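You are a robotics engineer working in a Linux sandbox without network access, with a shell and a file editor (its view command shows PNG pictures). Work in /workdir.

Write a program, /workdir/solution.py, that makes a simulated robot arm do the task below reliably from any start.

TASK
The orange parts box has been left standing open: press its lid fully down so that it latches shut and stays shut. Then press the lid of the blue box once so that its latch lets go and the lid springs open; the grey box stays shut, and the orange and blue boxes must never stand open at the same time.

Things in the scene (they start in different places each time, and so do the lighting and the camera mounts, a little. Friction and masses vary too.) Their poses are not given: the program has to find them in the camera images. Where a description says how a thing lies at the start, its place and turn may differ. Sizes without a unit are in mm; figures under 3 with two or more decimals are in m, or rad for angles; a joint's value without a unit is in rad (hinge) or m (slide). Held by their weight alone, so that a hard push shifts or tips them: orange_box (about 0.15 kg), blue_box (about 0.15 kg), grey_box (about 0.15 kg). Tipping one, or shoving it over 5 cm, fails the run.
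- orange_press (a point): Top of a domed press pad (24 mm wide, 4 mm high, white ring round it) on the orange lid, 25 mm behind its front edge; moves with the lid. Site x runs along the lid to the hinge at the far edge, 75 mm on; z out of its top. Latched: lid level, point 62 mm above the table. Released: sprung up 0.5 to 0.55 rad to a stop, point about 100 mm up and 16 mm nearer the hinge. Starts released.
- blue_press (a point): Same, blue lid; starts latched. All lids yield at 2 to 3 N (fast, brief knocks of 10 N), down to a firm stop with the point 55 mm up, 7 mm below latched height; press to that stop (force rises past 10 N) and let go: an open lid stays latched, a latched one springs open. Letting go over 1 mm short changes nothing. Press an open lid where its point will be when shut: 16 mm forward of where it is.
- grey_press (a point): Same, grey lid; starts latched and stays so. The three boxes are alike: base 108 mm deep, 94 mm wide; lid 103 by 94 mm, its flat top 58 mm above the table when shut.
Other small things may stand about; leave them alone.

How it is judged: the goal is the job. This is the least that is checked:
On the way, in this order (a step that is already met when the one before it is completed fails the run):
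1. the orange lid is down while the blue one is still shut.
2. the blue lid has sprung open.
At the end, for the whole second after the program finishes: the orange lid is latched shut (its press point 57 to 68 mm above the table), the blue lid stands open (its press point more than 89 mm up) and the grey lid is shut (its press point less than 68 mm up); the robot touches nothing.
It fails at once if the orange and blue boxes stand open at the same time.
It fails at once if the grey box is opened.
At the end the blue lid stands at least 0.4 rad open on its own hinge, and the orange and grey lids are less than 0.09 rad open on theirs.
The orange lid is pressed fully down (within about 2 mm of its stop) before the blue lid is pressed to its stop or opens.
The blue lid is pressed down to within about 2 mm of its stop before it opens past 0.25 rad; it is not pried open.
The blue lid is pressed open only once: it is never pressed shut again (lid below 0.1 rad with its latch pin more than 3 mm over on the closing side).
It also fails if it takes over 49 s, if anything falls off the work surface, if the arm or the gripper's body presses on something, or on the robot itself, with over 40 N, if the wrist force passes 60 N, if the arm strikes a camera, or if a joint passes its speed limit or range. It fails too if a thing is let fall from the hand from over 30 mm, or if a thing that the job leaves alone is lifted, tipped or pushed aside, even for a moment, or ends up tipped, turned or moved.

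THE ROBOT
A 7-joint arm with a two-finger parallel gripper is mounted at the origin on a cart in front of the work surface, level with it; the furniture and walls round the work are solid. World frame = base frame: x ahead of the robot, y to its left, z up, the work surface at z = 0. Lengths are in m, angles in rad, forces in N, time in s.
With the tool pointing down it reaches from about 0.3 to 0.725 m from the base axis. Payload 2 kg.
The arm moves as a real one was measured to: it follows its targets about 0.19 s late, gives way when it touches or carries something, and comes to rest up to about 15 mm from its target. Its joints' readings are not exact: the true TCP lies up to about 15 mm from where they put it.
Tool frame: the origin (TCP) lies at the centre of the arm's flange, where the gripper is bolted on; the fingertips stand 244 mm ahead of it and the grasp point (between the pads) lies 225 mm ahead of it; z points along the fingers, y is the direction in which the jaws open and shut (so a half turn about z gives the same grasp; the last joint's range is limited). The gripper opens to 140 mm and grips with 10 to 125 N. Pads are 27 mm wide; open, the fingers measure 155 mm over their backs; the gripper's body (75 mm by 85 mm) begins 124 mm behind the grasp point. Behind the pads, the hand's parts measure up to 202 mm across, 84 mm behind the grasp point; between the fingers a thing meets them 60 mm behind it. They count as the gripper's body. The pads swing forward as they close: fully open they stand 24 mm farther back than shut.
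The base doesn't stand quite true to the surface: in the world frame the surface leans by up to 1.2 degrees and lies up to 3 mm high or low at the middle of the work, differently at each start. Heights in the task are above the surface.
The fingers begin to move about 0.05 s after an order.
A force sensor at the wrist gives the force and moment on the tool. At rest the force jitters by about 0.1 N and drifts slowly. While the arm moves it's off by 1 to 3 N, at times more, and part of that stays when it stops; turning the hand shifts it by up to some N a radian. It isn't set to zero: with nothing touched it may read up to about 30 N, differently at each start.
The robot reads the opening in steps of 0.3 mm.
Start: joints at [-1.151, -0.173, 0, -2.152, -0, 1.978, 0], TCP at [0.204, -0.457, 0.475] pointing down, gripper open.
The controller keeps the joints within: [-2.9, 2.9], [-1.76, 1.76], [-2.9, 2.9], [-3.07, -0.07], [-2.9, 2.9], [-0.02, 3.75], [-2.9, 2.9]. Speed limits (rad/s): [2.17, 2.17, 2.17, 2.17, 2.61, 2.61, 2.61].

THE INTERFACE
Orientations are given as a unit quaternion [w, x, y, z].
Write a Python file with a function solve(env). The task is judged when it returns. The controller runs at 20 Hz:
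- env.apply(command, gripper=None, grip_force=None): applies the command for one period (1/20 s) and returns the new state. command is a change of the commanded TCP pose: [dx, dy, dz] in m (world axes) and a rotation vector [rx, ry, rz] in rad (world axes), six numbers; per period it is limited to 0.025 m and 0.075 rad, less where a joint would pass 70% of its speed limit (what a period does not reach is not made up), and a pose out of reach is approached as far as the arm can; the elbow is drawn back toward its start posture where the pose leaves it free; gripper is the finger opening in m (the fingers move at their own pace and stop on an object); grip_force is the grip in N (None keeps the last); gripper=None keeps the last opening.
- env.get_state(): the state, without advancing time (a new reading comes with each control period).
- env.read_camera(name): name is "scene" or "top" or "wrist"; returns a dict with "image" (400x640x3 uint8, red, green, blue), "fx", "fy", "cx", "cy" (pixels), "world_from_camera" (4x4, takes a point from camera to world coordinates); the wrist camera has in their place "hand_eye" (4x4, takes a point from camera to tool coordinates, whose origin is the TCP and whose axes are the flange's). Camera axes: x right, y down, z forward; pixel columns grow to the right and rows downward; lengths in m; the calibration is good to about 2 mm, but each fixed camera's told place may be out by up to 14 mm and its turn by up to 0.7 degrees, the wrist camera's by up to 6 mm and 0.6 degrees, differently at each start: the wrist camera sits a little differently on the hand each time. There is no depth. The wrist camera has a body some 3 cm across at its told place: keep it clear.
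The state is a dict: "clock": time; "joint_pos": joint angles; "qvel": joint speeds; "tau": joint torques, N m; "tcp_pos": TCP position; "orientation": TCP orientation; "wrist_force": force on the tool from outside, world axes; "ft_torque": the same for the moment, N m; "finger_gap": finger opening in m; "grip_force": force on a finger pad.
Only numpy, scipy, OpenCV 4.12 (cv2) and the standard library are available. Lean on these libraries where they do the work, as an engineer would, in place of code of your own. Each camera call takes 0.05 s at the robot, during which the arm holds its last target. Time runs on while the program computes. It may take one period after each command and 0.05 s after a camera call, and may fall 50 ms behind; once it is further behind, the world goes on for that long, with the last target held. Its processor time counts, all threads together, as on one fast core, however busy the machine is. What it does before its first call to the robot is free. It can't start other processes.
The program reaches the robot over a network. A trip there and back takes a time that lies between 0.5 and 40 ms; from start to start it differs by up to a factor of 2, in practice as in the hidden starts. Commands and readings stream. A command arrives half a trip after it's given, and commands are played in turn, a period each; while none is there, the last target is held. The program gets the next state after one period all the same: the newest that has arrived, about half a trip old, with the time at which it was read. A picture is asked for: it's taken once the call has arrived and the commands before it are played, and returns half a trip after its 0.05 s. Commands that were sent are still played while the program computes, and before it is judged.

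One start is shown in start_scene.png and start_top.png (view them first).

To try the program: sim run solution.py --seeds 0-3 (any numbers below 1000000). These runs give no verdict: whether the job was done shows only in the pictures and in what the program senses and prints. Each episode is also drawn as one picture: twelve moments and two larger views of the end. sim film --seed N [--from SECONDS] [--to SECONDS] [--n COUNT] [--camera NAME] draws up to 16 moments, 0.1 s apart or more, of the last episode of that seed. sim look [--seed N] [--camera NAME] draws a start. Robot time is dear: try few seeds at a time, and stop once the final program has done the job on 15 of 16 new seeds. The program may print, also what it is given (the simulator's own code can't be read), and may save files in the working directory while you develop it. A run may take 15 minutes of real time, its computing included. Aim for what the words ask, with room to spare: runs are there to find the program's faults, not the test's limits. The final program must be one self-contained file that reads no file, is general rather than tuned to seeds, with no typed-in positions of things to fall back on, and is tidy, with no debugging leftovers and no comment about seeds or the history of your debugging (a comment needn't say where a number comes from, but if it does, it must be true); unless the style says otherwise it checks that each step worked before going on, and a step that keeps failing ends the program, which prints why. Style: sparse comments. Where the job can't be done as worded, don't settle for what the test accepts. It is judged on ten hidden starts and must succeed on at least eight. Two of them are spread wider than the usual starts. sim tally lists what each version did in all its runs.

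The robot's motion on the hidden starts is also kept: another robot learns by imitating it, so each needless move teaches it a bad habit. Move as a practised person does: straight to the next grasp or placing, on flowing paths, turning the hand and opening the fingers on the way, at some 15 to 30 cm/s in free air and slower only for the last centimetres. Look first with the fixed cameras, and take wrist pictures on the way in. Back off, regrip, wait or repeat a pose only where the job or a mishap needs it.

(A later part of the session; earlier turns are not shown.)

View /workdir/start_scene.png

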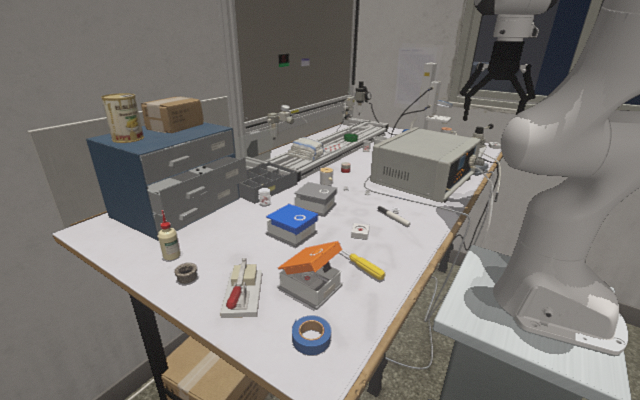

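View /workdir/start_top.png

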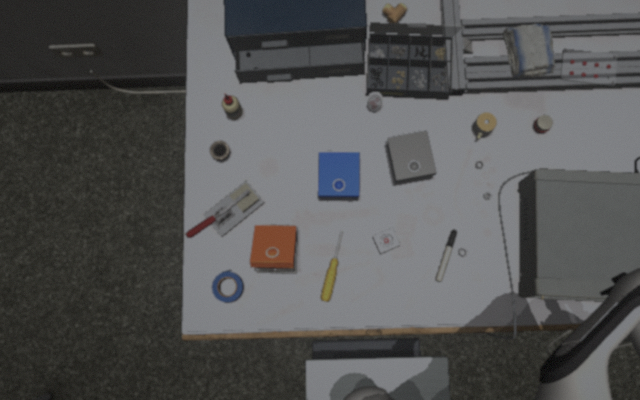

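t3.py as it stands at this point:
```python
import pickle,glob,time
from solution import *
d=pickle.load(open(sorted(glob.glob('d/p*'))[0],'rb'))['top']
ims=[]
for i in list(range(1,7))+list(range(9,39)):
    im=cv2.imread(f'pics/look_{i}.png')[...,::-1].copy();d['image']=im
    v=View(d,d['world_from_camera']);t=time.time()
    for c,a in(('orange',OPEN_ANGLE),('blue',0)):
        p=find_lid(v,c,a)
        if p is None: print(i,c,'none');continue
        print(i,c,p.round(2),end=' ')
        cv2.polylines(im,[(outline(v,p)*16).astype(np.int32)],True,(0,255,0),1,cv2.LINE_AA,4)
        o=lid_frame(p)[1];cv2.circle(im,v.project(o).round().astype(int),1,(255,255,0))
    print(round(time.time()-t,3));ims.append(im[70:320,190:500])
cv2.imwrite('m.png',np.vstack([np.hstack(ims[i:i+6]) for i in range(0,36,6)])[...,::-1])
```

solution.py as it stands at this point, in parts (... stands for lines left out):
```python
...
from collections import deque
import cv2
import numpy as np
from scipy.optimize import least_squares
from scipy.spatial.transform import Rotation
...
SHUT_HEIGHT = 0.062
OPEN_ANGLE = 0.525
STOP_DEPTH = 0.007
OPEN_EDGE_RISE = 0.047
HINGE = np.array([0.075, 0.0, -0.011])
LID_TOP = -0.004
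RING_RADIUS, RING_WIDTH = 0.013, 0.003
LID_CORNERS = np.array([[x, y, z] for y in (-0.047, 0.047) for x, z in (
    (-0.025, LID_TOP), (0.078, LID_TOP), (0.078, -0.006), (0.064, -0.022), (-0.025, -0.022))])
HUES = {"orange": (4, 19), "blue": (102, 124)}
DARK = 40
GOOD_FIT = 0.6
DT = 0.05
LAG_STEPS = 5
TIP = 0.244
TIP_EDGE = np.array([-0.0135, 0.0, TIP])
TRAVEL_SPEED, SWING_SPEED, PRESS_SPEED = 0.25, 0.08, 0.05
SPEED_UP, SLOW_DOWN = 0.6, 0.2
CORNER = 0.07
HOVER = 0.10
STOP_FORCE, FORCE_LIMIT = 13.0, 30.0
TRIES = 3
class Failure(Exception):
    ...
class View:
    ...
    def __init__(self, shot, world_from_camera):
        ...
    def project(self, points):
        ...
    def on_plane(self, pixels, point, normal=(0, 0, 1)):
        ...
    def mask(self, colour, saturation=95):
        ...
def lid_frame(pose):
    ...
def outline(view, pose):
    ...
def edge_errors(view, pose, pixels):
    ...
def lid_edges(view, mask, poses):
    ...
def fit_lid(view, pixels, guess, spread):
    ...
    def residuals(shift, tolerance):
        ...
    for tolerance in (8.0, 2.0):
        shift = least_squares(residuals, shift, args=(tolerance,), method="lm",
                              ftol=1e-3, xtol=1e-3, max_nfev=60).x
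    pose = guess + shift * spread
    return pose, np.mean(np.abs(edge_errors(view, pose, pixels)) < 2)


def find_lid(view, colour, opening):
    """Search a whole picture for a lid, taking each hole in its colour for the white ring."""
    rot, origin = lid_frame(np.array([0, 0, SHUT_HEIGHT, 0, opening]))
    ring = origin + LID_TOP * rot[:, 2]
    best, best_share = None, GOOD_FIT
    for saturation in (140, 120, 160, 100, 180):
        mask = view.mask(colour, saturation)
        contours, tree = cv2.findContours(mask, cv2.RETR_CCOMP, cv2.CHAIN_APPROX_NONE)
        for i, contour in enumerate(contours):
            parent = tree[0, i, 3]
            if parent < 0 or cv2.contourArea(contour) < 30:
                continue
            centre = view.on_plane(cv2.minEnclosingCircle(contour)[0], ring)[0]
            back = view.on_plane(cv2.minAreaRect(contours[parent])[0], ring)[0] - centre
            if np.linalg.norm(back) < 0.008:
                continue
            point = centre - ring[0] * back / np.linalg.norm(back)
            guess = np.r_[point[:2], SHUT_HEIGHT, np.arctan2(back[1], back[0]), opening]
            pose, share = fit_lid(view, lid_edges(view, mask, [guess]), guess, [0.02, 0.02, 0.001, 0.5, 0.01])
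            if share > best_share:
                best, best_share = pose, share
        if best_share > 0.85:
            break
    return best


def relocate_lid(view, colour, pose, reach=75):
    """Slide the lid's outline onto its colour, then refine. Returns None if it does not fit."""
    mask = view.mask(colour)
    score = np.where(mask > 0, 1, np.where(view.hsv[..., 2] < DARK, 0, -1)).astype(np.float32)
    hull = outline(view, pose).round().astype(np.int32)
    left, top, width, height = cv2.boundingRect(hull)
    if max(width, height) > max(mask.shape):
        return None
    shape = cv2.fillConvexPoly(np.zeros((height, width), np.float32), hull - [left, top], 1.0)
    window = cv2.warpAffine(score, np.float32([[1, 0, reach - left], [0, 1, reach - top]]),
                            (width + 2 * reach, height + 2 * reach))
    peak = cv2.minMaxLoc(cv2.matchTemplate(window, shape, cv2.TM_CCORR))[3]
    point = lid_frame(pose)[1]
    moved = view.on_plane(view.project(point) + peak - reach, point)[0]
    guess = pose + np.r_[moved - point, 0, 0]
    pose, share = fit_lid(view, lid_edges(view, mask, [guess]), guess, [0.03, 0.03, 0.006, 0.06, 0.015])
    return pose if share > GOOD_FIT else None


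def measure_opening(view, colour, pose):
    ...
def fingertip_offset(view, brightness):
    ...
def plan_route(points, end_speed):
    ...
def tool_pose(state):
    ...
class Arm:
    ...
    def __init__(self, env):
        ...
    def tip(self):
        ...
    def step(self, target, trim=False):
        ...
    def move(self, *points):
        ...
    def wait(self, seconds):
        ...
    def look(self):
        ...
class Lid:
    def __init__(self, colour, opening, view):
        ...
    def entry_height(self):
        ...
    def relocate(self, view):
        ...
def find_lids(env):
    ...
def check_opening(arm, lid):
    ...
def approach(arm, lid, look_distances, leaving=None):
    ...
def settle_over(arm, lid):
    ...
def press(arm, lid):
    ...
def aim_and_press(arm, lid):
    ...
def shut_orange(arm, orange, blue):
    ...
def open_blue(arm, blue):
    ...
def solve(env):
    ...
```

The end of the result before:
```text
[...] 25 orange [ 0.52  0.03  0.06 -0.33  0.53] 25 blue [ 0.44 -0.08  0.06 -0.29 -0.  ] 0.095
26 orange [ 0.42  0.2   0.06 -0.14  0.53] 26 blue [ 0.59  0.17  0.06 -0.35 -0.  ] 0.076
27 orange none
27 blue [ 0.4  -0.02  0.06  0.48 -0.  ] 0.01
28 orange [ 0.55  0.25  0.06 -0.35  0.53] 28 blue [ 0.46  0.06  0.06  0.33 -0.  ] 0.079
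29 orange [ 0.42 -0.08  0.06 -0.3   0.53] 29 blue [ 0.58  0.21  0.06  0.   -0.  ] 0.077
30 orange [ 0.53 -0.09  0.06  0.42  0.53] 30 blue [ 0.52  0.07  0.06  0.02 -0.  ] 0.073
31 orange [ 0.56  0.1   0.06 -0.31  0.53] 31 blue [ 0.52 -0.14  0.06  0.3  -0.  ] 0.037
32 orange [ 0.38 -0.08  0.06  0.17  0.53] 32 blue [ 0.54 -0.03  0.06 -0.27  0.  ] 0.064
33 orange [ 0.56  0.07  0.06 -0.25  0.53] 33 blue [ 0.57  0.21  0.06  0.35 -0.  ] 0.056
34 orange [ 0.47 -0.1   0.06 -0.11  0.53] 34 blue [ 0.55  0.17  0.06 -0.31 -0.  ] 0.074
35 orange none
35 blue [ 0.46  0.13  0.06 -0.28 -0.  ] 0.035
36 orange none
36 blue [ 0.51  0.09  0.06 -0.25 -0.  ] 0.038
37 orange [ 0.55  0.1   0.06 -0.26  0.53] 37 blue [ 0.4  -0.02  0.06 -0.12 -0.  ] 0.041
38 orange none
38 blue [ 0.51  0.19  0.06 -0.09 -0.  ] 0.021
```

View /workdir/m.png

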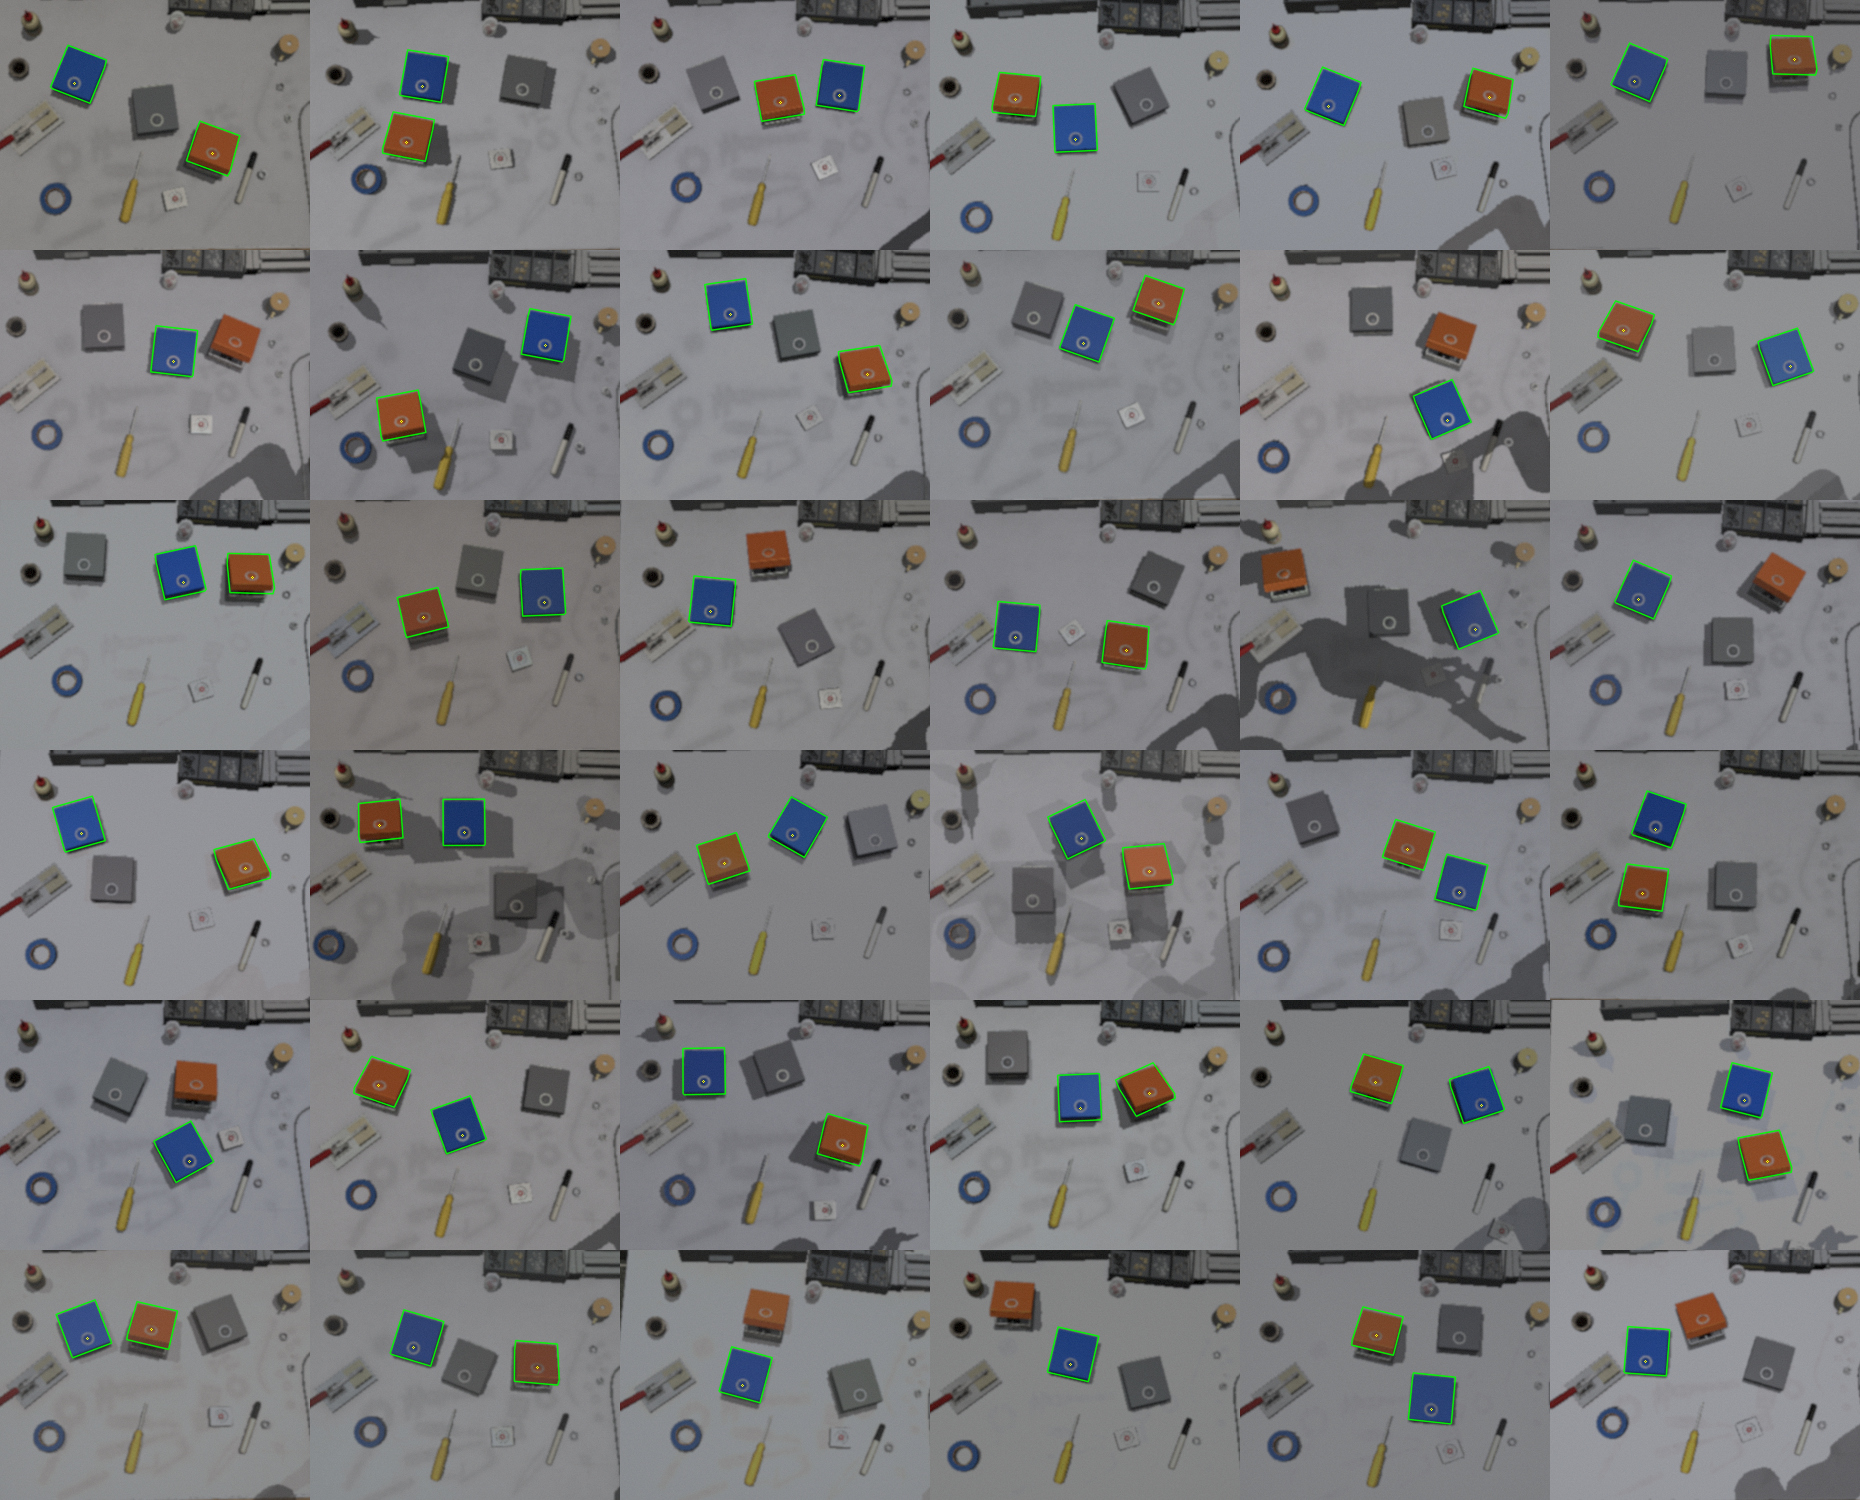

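```bash
cd /workdir; python3 - <<'E'
s=open('solution.py').read()
a=s.index("            back = view.on_plane(cv2.minAreaRect");b=s.index("        if best_share > 0.85")
s=s[:a]+'''            box = view.on_plane(cv2.boxPoints(cv2.minAreaRect(contours[parent])), ring)
            guesses = [np.r_[centre[:2] - ring[0] * side / np.linalg.norm(side), SHUT_HEIGHT,
                             np.arctan2(side[1], side[0]), opening]
                       for side in (box - np.roll(box, 1, axis=0))[:, :2]]
            pixels = lid_edges(view, mask, guesses)
            guess = min(guesses, key=lambda pose: np.abs(edge_errors(view, pose, pixels)).clip(max=5).sum())
            pose, share = fit_lid(view, lid_edges(view, mask, [guess]), guess, [0.02, 0.02, 0.001, 0.5, 0.01])
            if share > best_share:
                best, best_share = pose, share
'''+s[b:]
open('solution.py','w').write(s)
E
python3 t3.py
```

View /workdir/m.png

```text
1 orange [ 0.4  -0.06  0.06 -0.38  0.53] 1 blue [ 0.58  0.24  0.06 -0.39 -0.  ] 0.024
2 orange [ 0.43  0.19  0.06 -0.21  0.53] 2 blue [ 0.57  0.15  0.06 -0.18 -0.  ] 0.066
3 orange [0.51 0.04 0.06 0.15 0.53] 3 blue [ 0.55 -0.09  0.06 -0.17 -0.  ] 0.116
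4 orange [ 0.52  0.21  0.06 -0.12  0.53] 4 blue [ 0.45  0.08  0.06  0.03 -0.  ] 0.088
5 orange [ 0.52 -0.14  0.06 -0.32  0.53] 5 blue [ 0.53  0.21  0.06 -0.4  -0.  ] 0.179
6 orange [ 0.6  -0.14  0.06 -0.04  0.53] 6 blue [ 0.58  0.21  0.06 -0.42 -0.  ] 0.142
9 orange [ 0.65 -0.23  0.06  2.62  0.52] 9 blue [ 0.51  0.02  0.06 -0.14 -0.  ] 0.104
10 orange [0.36 0.19 0.06 0.17 0.53] 10 blue [ 0.55 -0.12  0.06 -0.21 -0.  ] 0.036
11 orange [ 0.62 -0.25  0.06  2.58  0.52] 11 blue [0.62 0.16 0.06 0.13 0.  ] 0.185
12 orange [ 0.62 -0.1   0.06 -0.36  0.53] 12 blue [ 0.55  0.06  0.06 -0.36 -0.  ] 0.046
13 orange [ 0.54 -0.06  0.06 -0.4   0.53] 13 blue [ 0.38 -0.06  0.06  0.39 -0.  ] 0.04
14 orange [ 0.56  0.24  0.06 -0.36  0.53] 14 blue [ 0.5  -0.13  0.06  0.31 -0.  ] 0.06
15 orange [ 0.56 -0.15  0.06 -0.09  0.53] 15 blue [ 0.58 -0.01  0.06  0.2   0.  ] 0.143
16 orange [0.48 0.14 0.06 0.23 0.53] 16 blue [ 0.53 -0.12  0.06  0.02 -0.  ] 0.074
17 orange [ 0.64 -0.27  0.06  2.34  0.52] 17 blue [ 0.51  0.2   0.06 -0.12 -0.  ] 0.136
18 orange [ 0.64 -0.24  0.06  2.94  0.52] 18 blue [ 0.46  0.21  0.06 -0.11 -0.  ] 0.157
19 orange [0.58 0.3  0.06 0.18 0.53] 19 blue [ 0.47 -0.12  0.06  0.36 -0.  ] 0.103
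20 orange [ 0.61 -0.25  0.06  2.4   0.52] 20 blue [ 0.54  0.2   0.06 -0.42 -0.  ] 0.121
21 orange [ 0.47 -0.14  0.06  0.24  0.53] 21 blue [0.58 0.22 0.06 0.27 0.  ] 0.144
22 orange [0.57 0.24 0.06 0.09 0.53] 22 blue [ 0.58  0.06  0.06 -0.01 -0.  ] 0.091
23 orange [0.49 0.16 0.06 0.32 0.53] 23 blue [ 0.57  0.02  0.06 -0.54  0.  ] 0.037
24 orange [ 0.47 -0.08  0.06  0.08  0.53] 24 blue [ 0.56  0.06  0.06  0.41 -0.  ] 0.093
25 orange [ 0.52  0.03  0.06 -0.33  0.53] 25 blue [ 0.44 -0.08  0.06 -0.29 -0.  ] 0.142
26 orange [ 0.64 -0.24  0.06  2.36  0.52] 26 blue [ 0.59  0.17  0.06 -0.34 -0.  ] 0.121
27 orange [ 0.64 -0.24  0.06  2.35  0.53] 27 blue [ 0.4  -0.02  0.06  0.48 -0.  ] 0.087
28 orange [ 0.61 -0.27  0.06  1.76  0.52] 28 blue [ 0.46  0.06  0.06  0.32 -0.  ] 0.116
29 orange [ 0.42 -0.08  0.06 -0.31  0.53] 29 blue [ 0.58  0.21  0.06  0.   -0.  ] 0.138
30 orange [ 0.64 -0.24  0.06  2.93  0.52] 30 blue [ 0.52  0.07  0.06  0.02 -0.  ] 0.111
31 orange [ 0.56  0.1   0.06 -0.31  0.53] 31 blue [ 0.52 -0.14  0.06  0.3  -0.  ] 0.08
32 orange [ 0.38 -0.08  0.06  0.17  0.53] 32 blue [ 0.54 -0.03  0.06 -0.27  0.  ] 0.143
33 orange [ 0.56  0.07  0.06 -0.25  0.53] 33 blue [ 0.57  0.21  0.06  0.35 -0.  ] 0.082
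34 orange [ 0.47 -0.1   0.06 -0.11  0.53] 34 blue [ 0.55  0.17  0.06 -0.3  -0.  ] 0.086
35 orange [ 0.6   0.08  0.06 -0.2   0.53] 35 blue [ 0.46  0.13  0.06 -0.28 -0.  ] 0.116
36 orange [ 0.61 -0.27  0.06  1.69  0.52] 36 blue [ 0.51  0.09  0.06 -0.25 -0.  ] 0.149
37 orange [ 0.55  0.1   0.06 -0.27  0.53] 37 blue [ 0.4  -0.02  0.06 -0.11 -0.  ] 0.09
38 orange [ 0.66 -0.26  0.06  3.06  0.52] 38 blue [ 0.51  0.19  0.06 -0.09 -0.  ] 0.121
```

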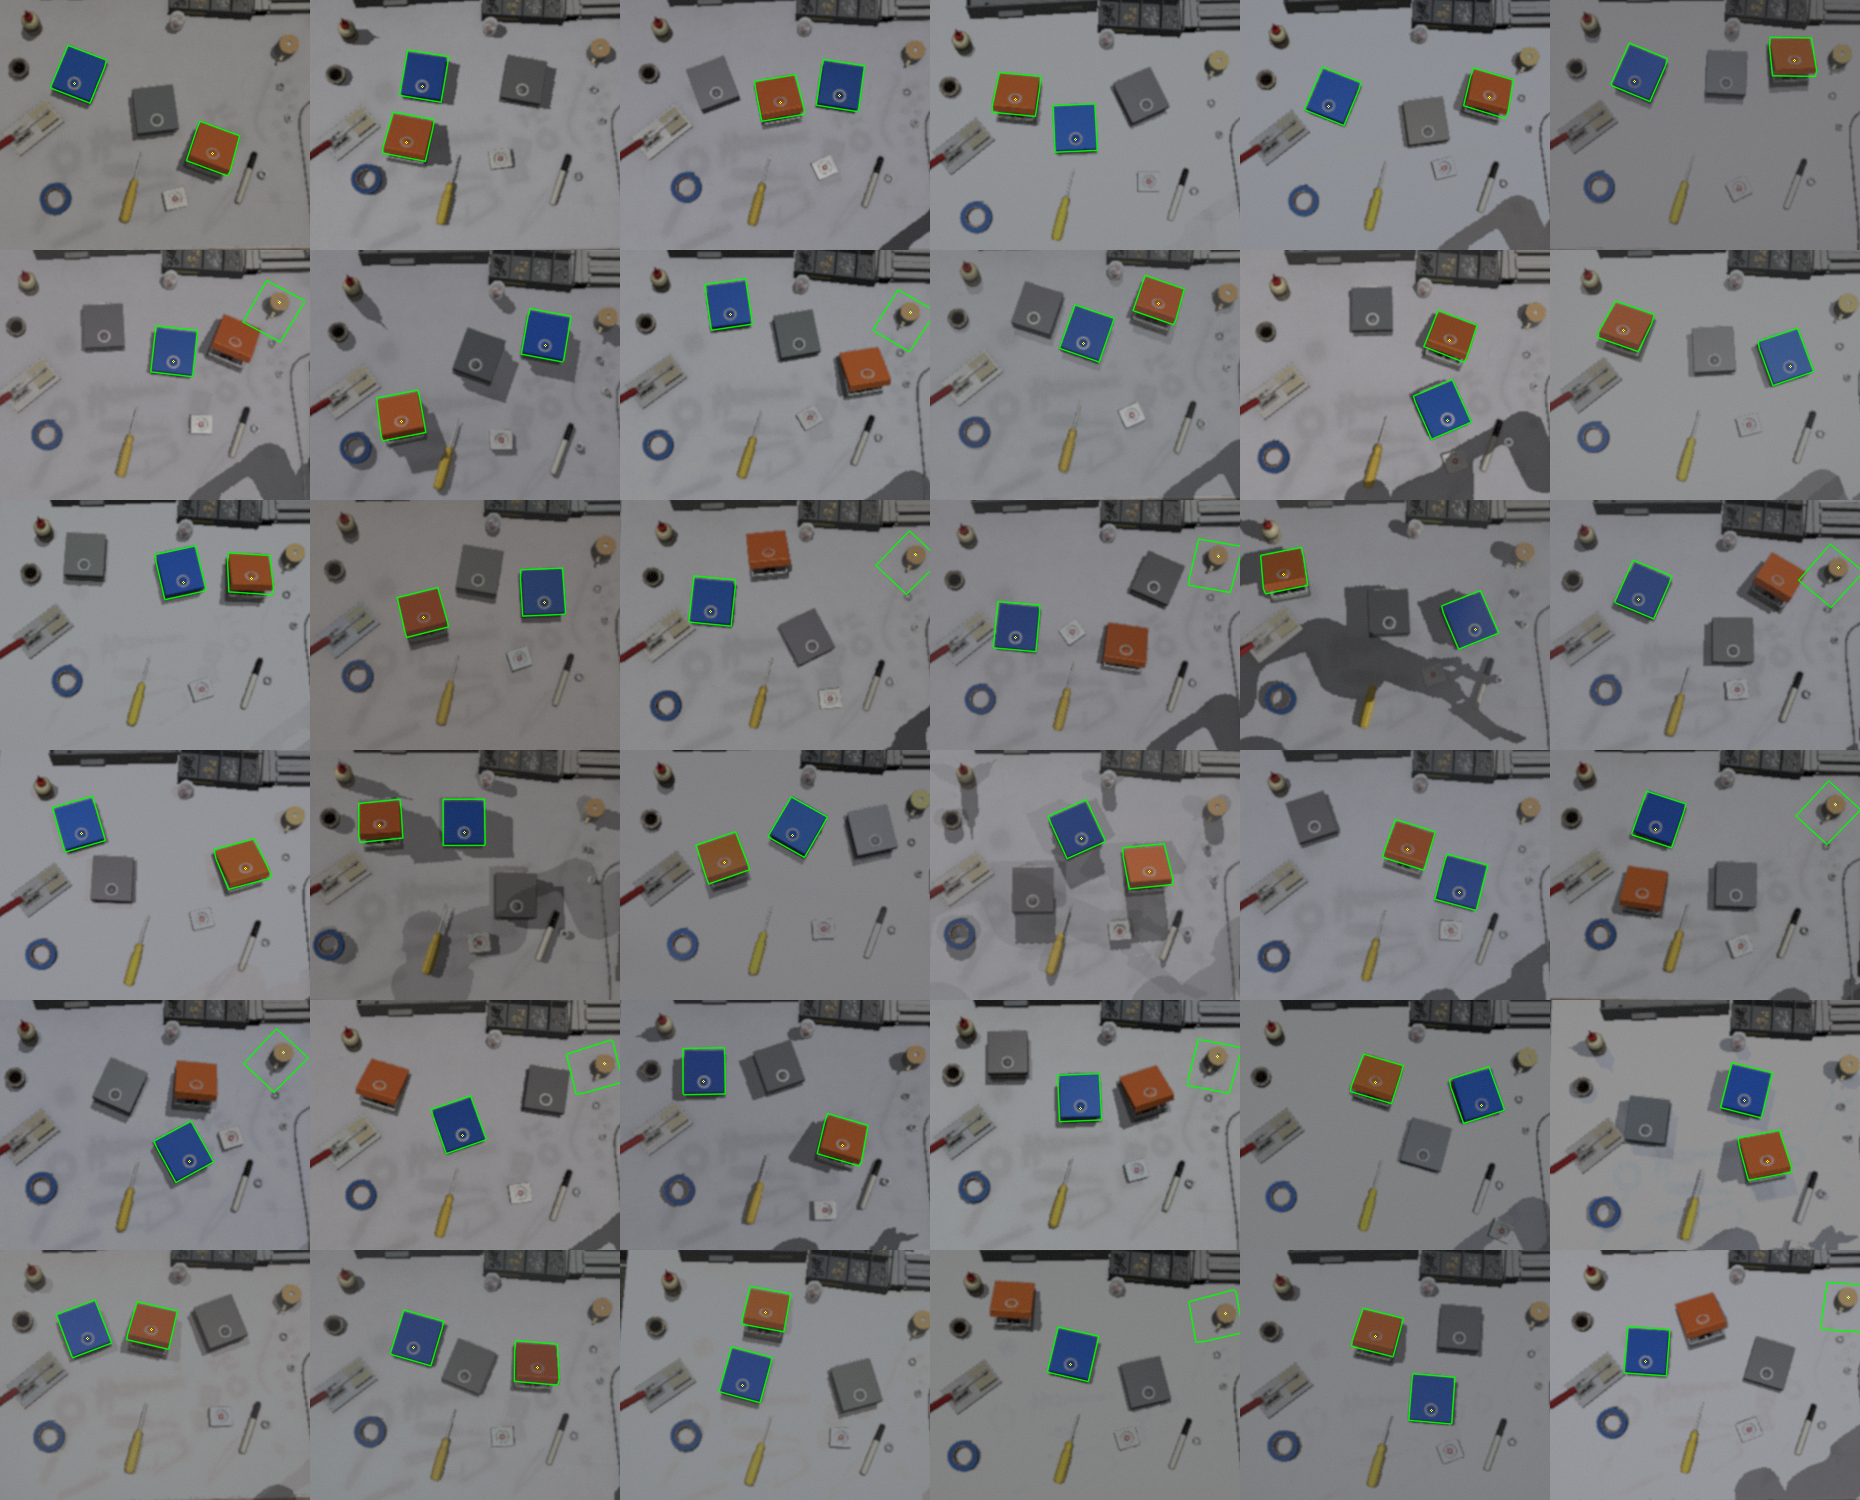

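```bash
cd /workdir; python3 - <<'E'
s=open('solution.py').read()
s=s.replace('''def find_lid(view''','''def is_filled(view, mask, pose):
    """Whether what shows inside the outline has the lid's colour."""
    inside = cv2.fillConvexPoly(np.zeros_like(mask), outline(view, pose).astype(np.int32), 1) > 0
    return np.count_nonzero(mask[inside]) > 0.7 * np.count_nonzero(view.hsv[..., 2][inside] >= DARK)


def find_lid(view''')
s=s.replace('''            pose, share = fit_lid(view, lid_edges(view, mask, [guess]), guess, [0.02, 0.02, 0.001, 0.5, 0.01])
            if share > best_share:''','''            if not is_filled(view, mask, guess):
                continue
            pose, share = fit_lid(view, lid_edges(view, mask, [guess]), guess, [0.02, 0.02, 0.001, 0.5, 0.01])
            if share > best_share:''')
s=s.replace("    return pose if share > GOOD_FIT else None","    return pose if share > GOOD_FIT and is_filled(view, mask, pose) else None")
open('solution.py','w').write(s)
E
python3 t3.py | cut -c1-120; cat solution.py wrap.py > dev.py; sim run dev.py --seeds 1-2
```

```text
1 orange [ 0.4  -0.06  0.06 -0.38  0.53] 1 blue [ 0.58  0.24  0.06 -0.39 -0.  ] 0.024
2 orange [ 0.43  0.19  0.06 -0.21  0.53] 2 blue [ 0.57  0.15  0.06 -0.18 -0.  ] 0.048
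3 orange [0.51 0.04 0.06 0.15 0.53] 3 blue [ 0.55 -0.09  0.06 -0.17 -0.  ] 0.061
4 orange [ 0.52  0.21  0.06 -0.12  0.53] 4 blue [ 0.45  0.08  0.06  0.03 -0.  ] 0.07
5 orange [ 0.52 -0.14  0.06 -0.32  0.53] 5 blue [ 0.53  0.21  0.06 -0.4  -0.  ] 0.091
6 orange [ 0.6  -0.14  0.06 -0.04  0.53] 6 blue [ 0.58  0.21  0.06 -0.42 -0.  ] 0.088
9 orange [ 0.53 -0.11  0.06 -0.47  0.53] 9 blue [ 0.51  0.02  0.06 -0.14 -0.  ] 0.072
10 orange [0.36 0.19 0.06 0.17 0.53] 10 blue [ 0.55 -0.12  0.06 -0.21 -0.  ] 0.035
11 orange [ 0.46 -0.14  0.06  0.13  0.53] 11 blue [0.62 0.16 0.06 0.13 0.  ] 0.101
12 orange [ 0.62 -0.1   0.06 -0.36  0.53] 12 blue [ 0.55  0.06  0.06 -0.36 -0.  ] 0.045
13 orange [ 0.54 -0.06  0.06 -0.4   0.53] 13 blue [ 0.38 -0.06  0.06  0.39 -0.  ] 0.039
14 orange [ 0.56  0.24  0.06 -0.36  0.53] 14 blue [ 0.5  -0.13  0.06  0.31 -0.  ] 0.047
15 orange [ 0.56 -0.15  0.06 -0.09  0.53] 15 blue [ 0.58 -0.01  0.06  0.2   0.  ] 0.09
16 orange [0.48 0.14 0.06 0.23 0.53] 16 blue [ 0.53 -0.12  0.06  0.02 -0.  ] 0.048
17 orange [0.62 0.06 0.06 0.06 0.53] 17 blue [ 0.51  0.2   0.06 -0.12 -0.  ] 0.078
18 orange [ 0.4  -0.03  0.06 -0.17  0.53] 18 blue [ 0.46  0.21  0.06 -0.11 -0.  ] 0.083
19 orange [0.58 0.3  0.06 0.18 0.53] 19 blue [ 0.47 -0.12  0.06  0.36 -0.  ] 0.061
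20 orange [ 0.56 -0.1   0.06 -0.54  0.53] 20 blue [ 0.54  0.2   0.06 -0.42 -0.  ] 0.06
21 orange [ 0.47 -0.14  0.06  0.24  0.53] 21 blue [0.58 0.22 0.06 0.27 0.  ] 0.106
22 orange [0.57 0.24 0.06 0.09 0.53] 22 blue [ 0.58  0.06  0.06 -0.01 -0.  ] 0.058
23 orange [0.49 0.16 0.06 0.32 0.53] 23 blue [ 0.57  0.02  0.06 -0.54  0.  ] 0.035
24 orange [ 0.47 -0.08  0.06  0.08  0.53] 24 blue [ 0.56  0.06  0.06  0.41 -0.  ] 0.051
25 orange [ 0.52  0.03  0.06 -0.33  0.53] 25 blue [ 0.44 -0.08  0.06 -0.29 -0.  ] 0.081
26 orange [ 0.42  0.2   0.06 -0.14  0.53] 26 blue [ 0.59  0.17  0.06 -0.34 -0.  ] 0.075
27 orange [ 0.54 -0.03  0.06 -0.13  0.53] 27 blue [ 0.4  -0.02  0.06  0.48 -0.  ] 0.063
28 orange [ 0.55  0.25  0.06 -0.34  0.53] 28 blue [ 0.46  0.06  0.06  0.32 -0.  ] 0.069
29 orange [ 0.42 -0.08  0.06 -0.31  0.53] 29 blue [ 0.58  0.21  0.06  0.   -0.  ] 0.066
30 orange [ 0.53 -0.09  0.06  0.41  0.53] 30 blue [ 0.52  0.07  0.06  0.02 -0.  ] 0.07
31 orange [ 0.56  0.1   0.06 -0.31  0.53] 31 blue [ 0.52 -0.14  0.06  0.3  -0.  ] 0.044
32 orange [ 0.38 -0.08  0.06  0.17  0.53] 32 blue [ 0.54 -0.03  0.06 -0.27  0.  ] 0.079
33 orange [ 0.56  0.07  0.06 -0.25  0.53] 33 blue [ 0.57  0.21  0.06  0.35 -0.  ] 0.04
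34 orange [ 0.47 -0.1   0.06 -0.11  0.53] 34 blue [ 0.55  0.17  0.06 -0.3  -0.  ] 0.054
35 orange [ 0.6   0.08  0.06 -0.2   0.53] 35 blue [ 0.46  0.13  0.06 -0.28 -0.  ] 0.09
36 orange [ 0.62  0.22  0.06 -0.06  0.53] 36 blue [ 0.51  0.09  0.06 -0.25 -0.  ] 0.089
37 orange [ 0.55  0.1   0.06 -0.27  0.53] 37 blue [ 0.4  -0.02  0.06 -0.11 -0.  ] 0.066
38 orange [0.59 0.06 0.06 0.26 0.53] 38 blue [ 0.51  0.19  0.06 -0.09 -0.  ] 0.072
seed 1: ran (12.86 s)
  peaks (forces smoothed over 0.04 s; joint_speed as a share of its limit): {'wrist_N': 19.7, 'joint_speed': 0.29}
  printed:
    find orange [ 397.   -57.5   61.9 -373.9  529.3] [(0.91, 0.53)] 13 ms
    find blue [ 578.9  236.5   61.8 -389.7   -0.7] [(0.97, -0.0)] 8 ms
    reloc orange [ 409.7  -84.9   63.7 -388.1  524.8] [(0.9, 0.52)] 18 ms
    reloc orange [ 412.4  -85.3   64.8 -384.7  525.4] [(0.85, 0.53)] 13 ms
    PRESS orange True t 4.3417 tip-stop [ 2.6 -0.3 -3.4] trim [ 0.5 -1.   0.   0. ]
    opening orange 60.96525713556134 [(0.47, 0.06), (1.0, 0.06), (1.0, 0.06)] 34 ms [23.5 -8.6 -0.6 34.7]
    opening orange 86.88490331198028 [(0.58, 0.03), (0.57, 0.04), (0.97, 0.09)] 36 ms [22.7 -9.  -0.4 31.2]
    reloc orange [ 436.1  -95.5   65.3 -345.4    7.4] [(1.0, 0.01)] 12 ms
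    !!!! SETTLE
    reloc blue [ 601.4  214.    59.8 -391.9    0.7] [(1.0, 0.0)] 12 ms
    PRESS blue True t 10.175 tip-stop [ 1.  -0.3  1.1] trim [9.5 2.4 0.  0. ]
    opening blue 563.7617560022103 [(0.95, 0.56), (0.31, 0.4), (0.95, 0.57)] 32 ms [  8.6   2.9  -0.2 -47.1]
    done: orange latched, blue open
    tips [-3.9 -3.5  0. ] [-3.9 -3.5  0. ] [-3.9 -3.5  0. ] [-3.9 -3.5  0. ] [-3.9 -3.5  0. ] [-3.9 -3.5  0. ] end 11.4417
seed 2: ran (12.96 s, 0.1 s of it while the program computed)
  peaks (forces smoothed over 0.04 s; joint_speed as a share of its limit): {'wrist_N': 19.85, 'joint_speed': 0.32}
  printed:
    find orange [ 455.7  186.8   61.9 -216.9  528.3] [(0.92, 0.53)] 12 ms
    find blue [ 607.2  147.5   61.9 -177.6    0. ] [(0.95, 0.0)] 8 ms
    reloc orange [ 456.2  177.2   59.8 -216.1  536.8] [(0.91, 0.54)] 15 ms
    reloc orange [ 455.3  178.6   61.4 -209.9  540. ] [(0.92, 0.54)] 10 ms
    PRESS orange True t 5.2333 tip-stop [1.5 1.1 0.8] trim [ 1.5 -0.   0.   0. ]
    opening orange 49.13895689202367 [(1.0, 0.05), (1.0, 0.05), (1.0, 0.05)] 44 ms [24.  -4.3  0.7 -7.7]
    opening orange 53.31582375712537 [(0.66, 0.04), (1.0, 0.05), (1.0, 0.06)] 31 ms [22.  -4.  -0.3 -6.7]
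    reloc orange [ 478.4  174.4   62.8 -213.4    2.8] [(1.0, 0.0)] 12 ms
    !!!! SETTLE
    reloc blue [ 605.   138.7   62.4 -176.6   -1.2] [(1.0, -0.0)] 8 ms
    PRESS blue True t 10.275 tip-stop [1.4 0.3 0.9] trim [ 4.9 -3.1  0.   0. ]
    opening blue 528.6058676253886 [(0.94, 0.53), (0.93, 0.53), (0.93, 0.53)] 36 ms [  0.9   0.5   1.1 -13.4]
    done: orange latched, blue open
    tips [-5.   2.2  0. ] [-5.   2.2  0. ] [-5.   2.2  0. ] [-5.   2.2  0. ] [-5.   2.2  0. ] [-5.   2.2  0. ] end 11.5333
seed 1 drawn, picture: /workdir/pics/film_5_1.png
seed 2 drawn, picture: /workdir/pics/film_5_2.png
2 run
```

```bash
cd /workdir; sim film --seed 2 --from 3.4 --to 6.2 --n 16 --camera wrist; cat > l2.py <<'E'
import pickle,glob,sys,numpy as np
from solution import *
np.set_printoptions(precision=1,suppress=True,linewidth=200)
d=pickle.load(open(sorted(glob.glob('d/r*'))[int(sys.argv[1])],'rb'))
f0=d['steps'][0][1]['wrist_force'];pp=None
for c,s in d['steps']:
    tip=(tool_pose(s)@[0,0,TIP,1])[:3]
    if pp is not None and float(sys.argv[2])<s['clock']<float(sys.argv[3]): print(round(s['clock'],2),np.array(c)[[0,1,2,5]]*1e3,tip*1e3,round(np.linalg.norm(tip-pp[0])/(s['clock']-pp[1])*100),s['wrist_force']-f0)
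    pp=tip,s['clock']
E
python3 l2.py -1 2.5 6.5
```

```text
picture: /workdir/pics/part_0_2.png
2.51 [ 4.6 11.6  0.  16.9] [385.7  18.6 232.7] 24 [0.5 0.4 0.6]
2.56 [ 4.6 11.6  0.  16.9] [389.8  30.  233. ] 24 [0.1 0.4 1.2]
2.61 [ 4.6 11.6  0.  16.9] [394.3  41.6 233.3] 25 [-0.2  1.4 -0.1]
2.72 [ 4.7  9.7 -0.4 17.1] [403.9  67.4 233.4] 25 [ 0.1  2.6 -1.5]
2.77 [ 4.7  9.5 -0.5 17.1] [407.5  78.1 233.2] 23 [ 0.3  3.6 -1.8]
2.82 [ 4.6  9.9 -0.7 17.1] [410.6  87.2 232.9] 19 [-1.6  0.3 -1.6]
2.87 [ 4.6 10.3 -1.8 16.9] [414.   95.7 232.6] 18 [-0.8  1.1  0. ]
2.92 [ 4.3 10.1 -3.4 16.1] [417.7 104.  232.3] 18 [-0.6  1.3 -0.2]
2.97 [ 3.9  9.2 -5.2 14.4] [421.8 112.3 232. ] 19 [ 0.3 -0.6  1.2]
3.02 [ 3.3  7.9 -6.9 12. ] [426.2 121.  231.1] 20 [ 0.4 -0.3  0.5]
3.07 [ 2.5  6.2 -8.2  9.3] [430.8 130.1 229.4] 21 [-0.5  0.8  0.9]
3.12 [ 1.8  4.4 -8.9  6.6] [435.3 139.3 226.4] 21 [0.8 1.5 1. ]
3.17 [ 1.2  2.9 -9.1  4.4] [439.5 148.1 221.8] 22 [1.1 1.3 1.5]
3.22 [ 0.7  1.7 -9.   2.6] [443.1 156.  215.5] 21 [ 0.4 -0.1  0.5]
3.33 [ 0.2  1.2 -8.3  2.6] [448.8 169.2 196.7] 20 [ 1.6  0.6 -0.1]
3.38 [-0.1  0.6 -7.8  1.9] [449.9 172.7 189. ] 17 [-0.1  1.3 -0.2]
3.43 [-0.1  0.3 -7.3  1.2] [451.  175.  182.3] 14 [-0.   1.9 -0.2]
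3.48 [-0.1  0.2 -6.9  0.8] [452.4 176.6 176. ] 13 [0.  1.3 0.2]
3.53 [ 0.3  0.1 -6.4  0.6] [453.7 177.6 169.7] 13 [2.1 1.3 0.5]
3.58 [ 0.2  0.  -6.   0.4] [454.6 178.2 163.2] 13 [0.9 0.8 0.7]
3.63 [ 0.1  0.  -5.5  0.2] [455.1 178.4 156.6] 13 [0.1 0.2 0.2]
3.68 [ 0.  -0.  -5.   0.2] [455.3 178.5 150.1] 13 [-0.2 -1.   0.7]
3.73 [ 0.  -0.  -4.   0.1] [455.3 178.4 143.7] 13 [-0.3 -0.1 -0.4]
3.78 [ 0.  0. -4.  0.] [455.1 178.4 137.7] 12 [-0.9  1.6  0.4]
3.83 [ 0.  0. -4.  0.] [454.9 178.3 132.1] 11 [-0.5  1.1  0.5]
3.88 [ 0.  0. -4.  0.] [454.7 178.3 127.1] 10 [-0.3  1.4  0.4]
3.93 [ 0.1  0.  -4.   0. ] [454.6 178.3 122.6] 9 [0.8 1.1 0.2]
3.98 [ 0.1  0.  -4.   0. ] [454.6 178.3 118.4] 8 [ 1.   1.6 -0.5]
4.03 [ 0.1  0.  -4.   0. ] [454.7 178.3 114.6] 8 [ 1.5  0.2 -0.8]
4.08 [ 0.1  0.  -4.   0. ] [454.8 178.3 110.9] 7 [-0.8  0.   2. ]
4.13 [ 0.1  0.  -4.   0. ] [454.4 178.5 107.4] 7 [-1.3  0.4  2. ]
4.18 [ 0.1  0.  -4.   0. ] [454.2 178.7 104.3] 6 [-2.4  1.1  2.5]
4.23 [-0.  0. -4.  0.] [454.2 178.8 101.1] 6 [-1.1  1.1  2.2]
4.28 [-0.  0. -4.  0.] [454.3 179.   97.7] 7 [0.2 1.5 2.2]
4.33 [-0.  0. -4.  0.] [454.4 179.1  94.2] 7 [0.4 1.  1.6]
4.38 [-0.  0. -4.  0.] [454.4 179.1  90.4] 7 [-1.2  0.9  1.9]
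4.43 [-0.   0.  -3.5  0. ] [454.5 179.1  86.6] 8 [-0.9  1.   1.9]
4.48 [-0.  0. -3.  0.] [454.5 179.   82.6] 8 [-1.4  1.6  2.5]
4.53 [-0.   0.  -2.5  0. ] [454.5 179.   78.6] 8 [-2.1  1.1  2.8]
4.58 [-0.   0.  -2.5  0. ] [454.5 179.   74.8] 8 [-1.   1.1  2.3]
4.63 [-0.   0.  -2.5  0. ] [454.4 179.   71.3] 7 [-0.9  0.8  2.7]
4.68 [-0.   0.  -2.5  0. ] [454.4 179.   68.2] 6 [-1.1  0.4  2.9]
4.73 [-0.   0.  -2.5  0. ] [454.4 179.1  65.5] 5 [0.  0.7 3.5]
4.78 [-0.   0.  -2.5  0. ] [454.5 179.1  63. ] 5 [-0.3  1.1  1.8]
4.83 [-0.   0.  -2.5  0. ] [454.6 179.1  60.5] 5 [0.  1.5 2.1]
4.88 [-0.   0.  -2.5  0. ] [454.7 179.2  58.1] 5 [-0.4  0.5  3.6]
4.93 [-0.   0.  -2.5  0. ] [454.8 179.3  56.2] 4 [-3.6  0.5 10.5]
4.98 [-0.   0.  -2.5  0. ] [454.8 179.3  55.8] 1 [-4.1 -0.1 10.5]
5.03 [-0.   0.  -2.5  0. ] [455.1 179.4  55.8] 1 [-3.7  0.7  9.7]
5.08 [-0.   0.  -2.5  0. ] [455.6 179.4  55.8] 1 [-2.9  0.5  9.9]
5.13 [-0.   0.  -2.5  0. ] [456.1 179.5  55.6] 1 [-3.9  0.2 12.4]
5.18 [-0.   0.  -2.5  0. ] [456.4 179.6  55.4] 1 [-4.3  0.2 14.3]
5.23 [-0.   0.  -2.5  0. ] [456.8 179.7  55.2] 1 [-4.7  0.4 15.8]
5.28 [0.  0.  1.5 0. ] [457.2 179.8  55.1] 1 [-5.2  0.2 17.6]
5.33 [0. 0. 3. 0.] [457.6 179.9  54.9] 1 [-5.7  0.3 18.6]
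5.38 [0.  0.  4.5 0. ] [457.7 179.9  54.9] 0 [-5.7 -0.  18.9]
5.43 [0. 0. 6. 0.] [457.7 179.9  54.9] 0 [-5.8  0.3 19.4]
5.48 [0.  0.  7.5 0. ] [457.8 179.9  55. ] 0 [-6.1  0.6 17.2]
5.53 [0. 0. 9. 0.] [458.  180.   55.4] 1 [-4.8  0.6 13. ]
5.58 [ 0.   0.  10.5  0. ] [458.4 180.   56. ] 1 [-3.5  1.4  8.7]
5.63 [ 0.  0. 12.  0.] [458.8 179.9  56.7] 2 [-1.7  1.1  3.2]
5.68 [ 0.   0.  12.5  0. ] [459.5 179.8  57.6] 2 [-0.3  0.7  0.4]
5.73 [ 0.6 -0.2 12.5  0.1] [459.9 179.2  59.8] 5 [-0.   0.4 -0.3]
5.78 [ 2.  -0.5 12.3  0.4] [460.4 178.5  64.3] 9 [-0.1  0.8 -1. ]
5.83 [ 3.8 -1.  11.8  0.8] [461.2 177.4  71.3] 14 [ 0.3  1.4 -1.7]
5.88 [ 6.1 -1.6 10.8  1.3] [462.6 176.2  80.8] 19 [ 0.7 -1.4 -1.5]
5.93 [ 8.4 -2.2  8.9  1.8] [464.8 175.2  92.3] 24 [-1.3 -1.6 -2.6]
5.98 [10.2 -2.7  6.6  2.2] [468.  174.  105.3] 27 [-0.1  1.2 -1. ]
6.03 [11.4 -2.9  4.2  2.4] [472.5 172.7 118.8] 29 [-2.3  2.2  2.1]
6.08 [11.9 -3.1  2.3  2.6] [478.5 171.1 132. ] 29 [-2.5  0.9  1.4]
6.13 [12.1 -3.1  0.7  2.6] [485.8 169.3 143.8] 28 [-1.1  0.6  1.1]
6.3 [-1.4  0.4  0.   0. ] [513.7 161.4 168.3] 23 [ 2.5 -0.3  1.7]
6.35 [-2.9  0.8  0.   0. ] [519.6 159.6 169.6] 12 [1.1 1.8 1.5]
6.4 [-4.4  1.1  0.   0. ] [523.2 158.7 168.6] 8 [ 0.7 -0.3  0.6]
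6.45 [-5.8  1.5  0.   0. ] [524.7 158.5 166.2] 6 [1.9 0.2 0.9]
```

View /workdir/pics/part_0_2.png

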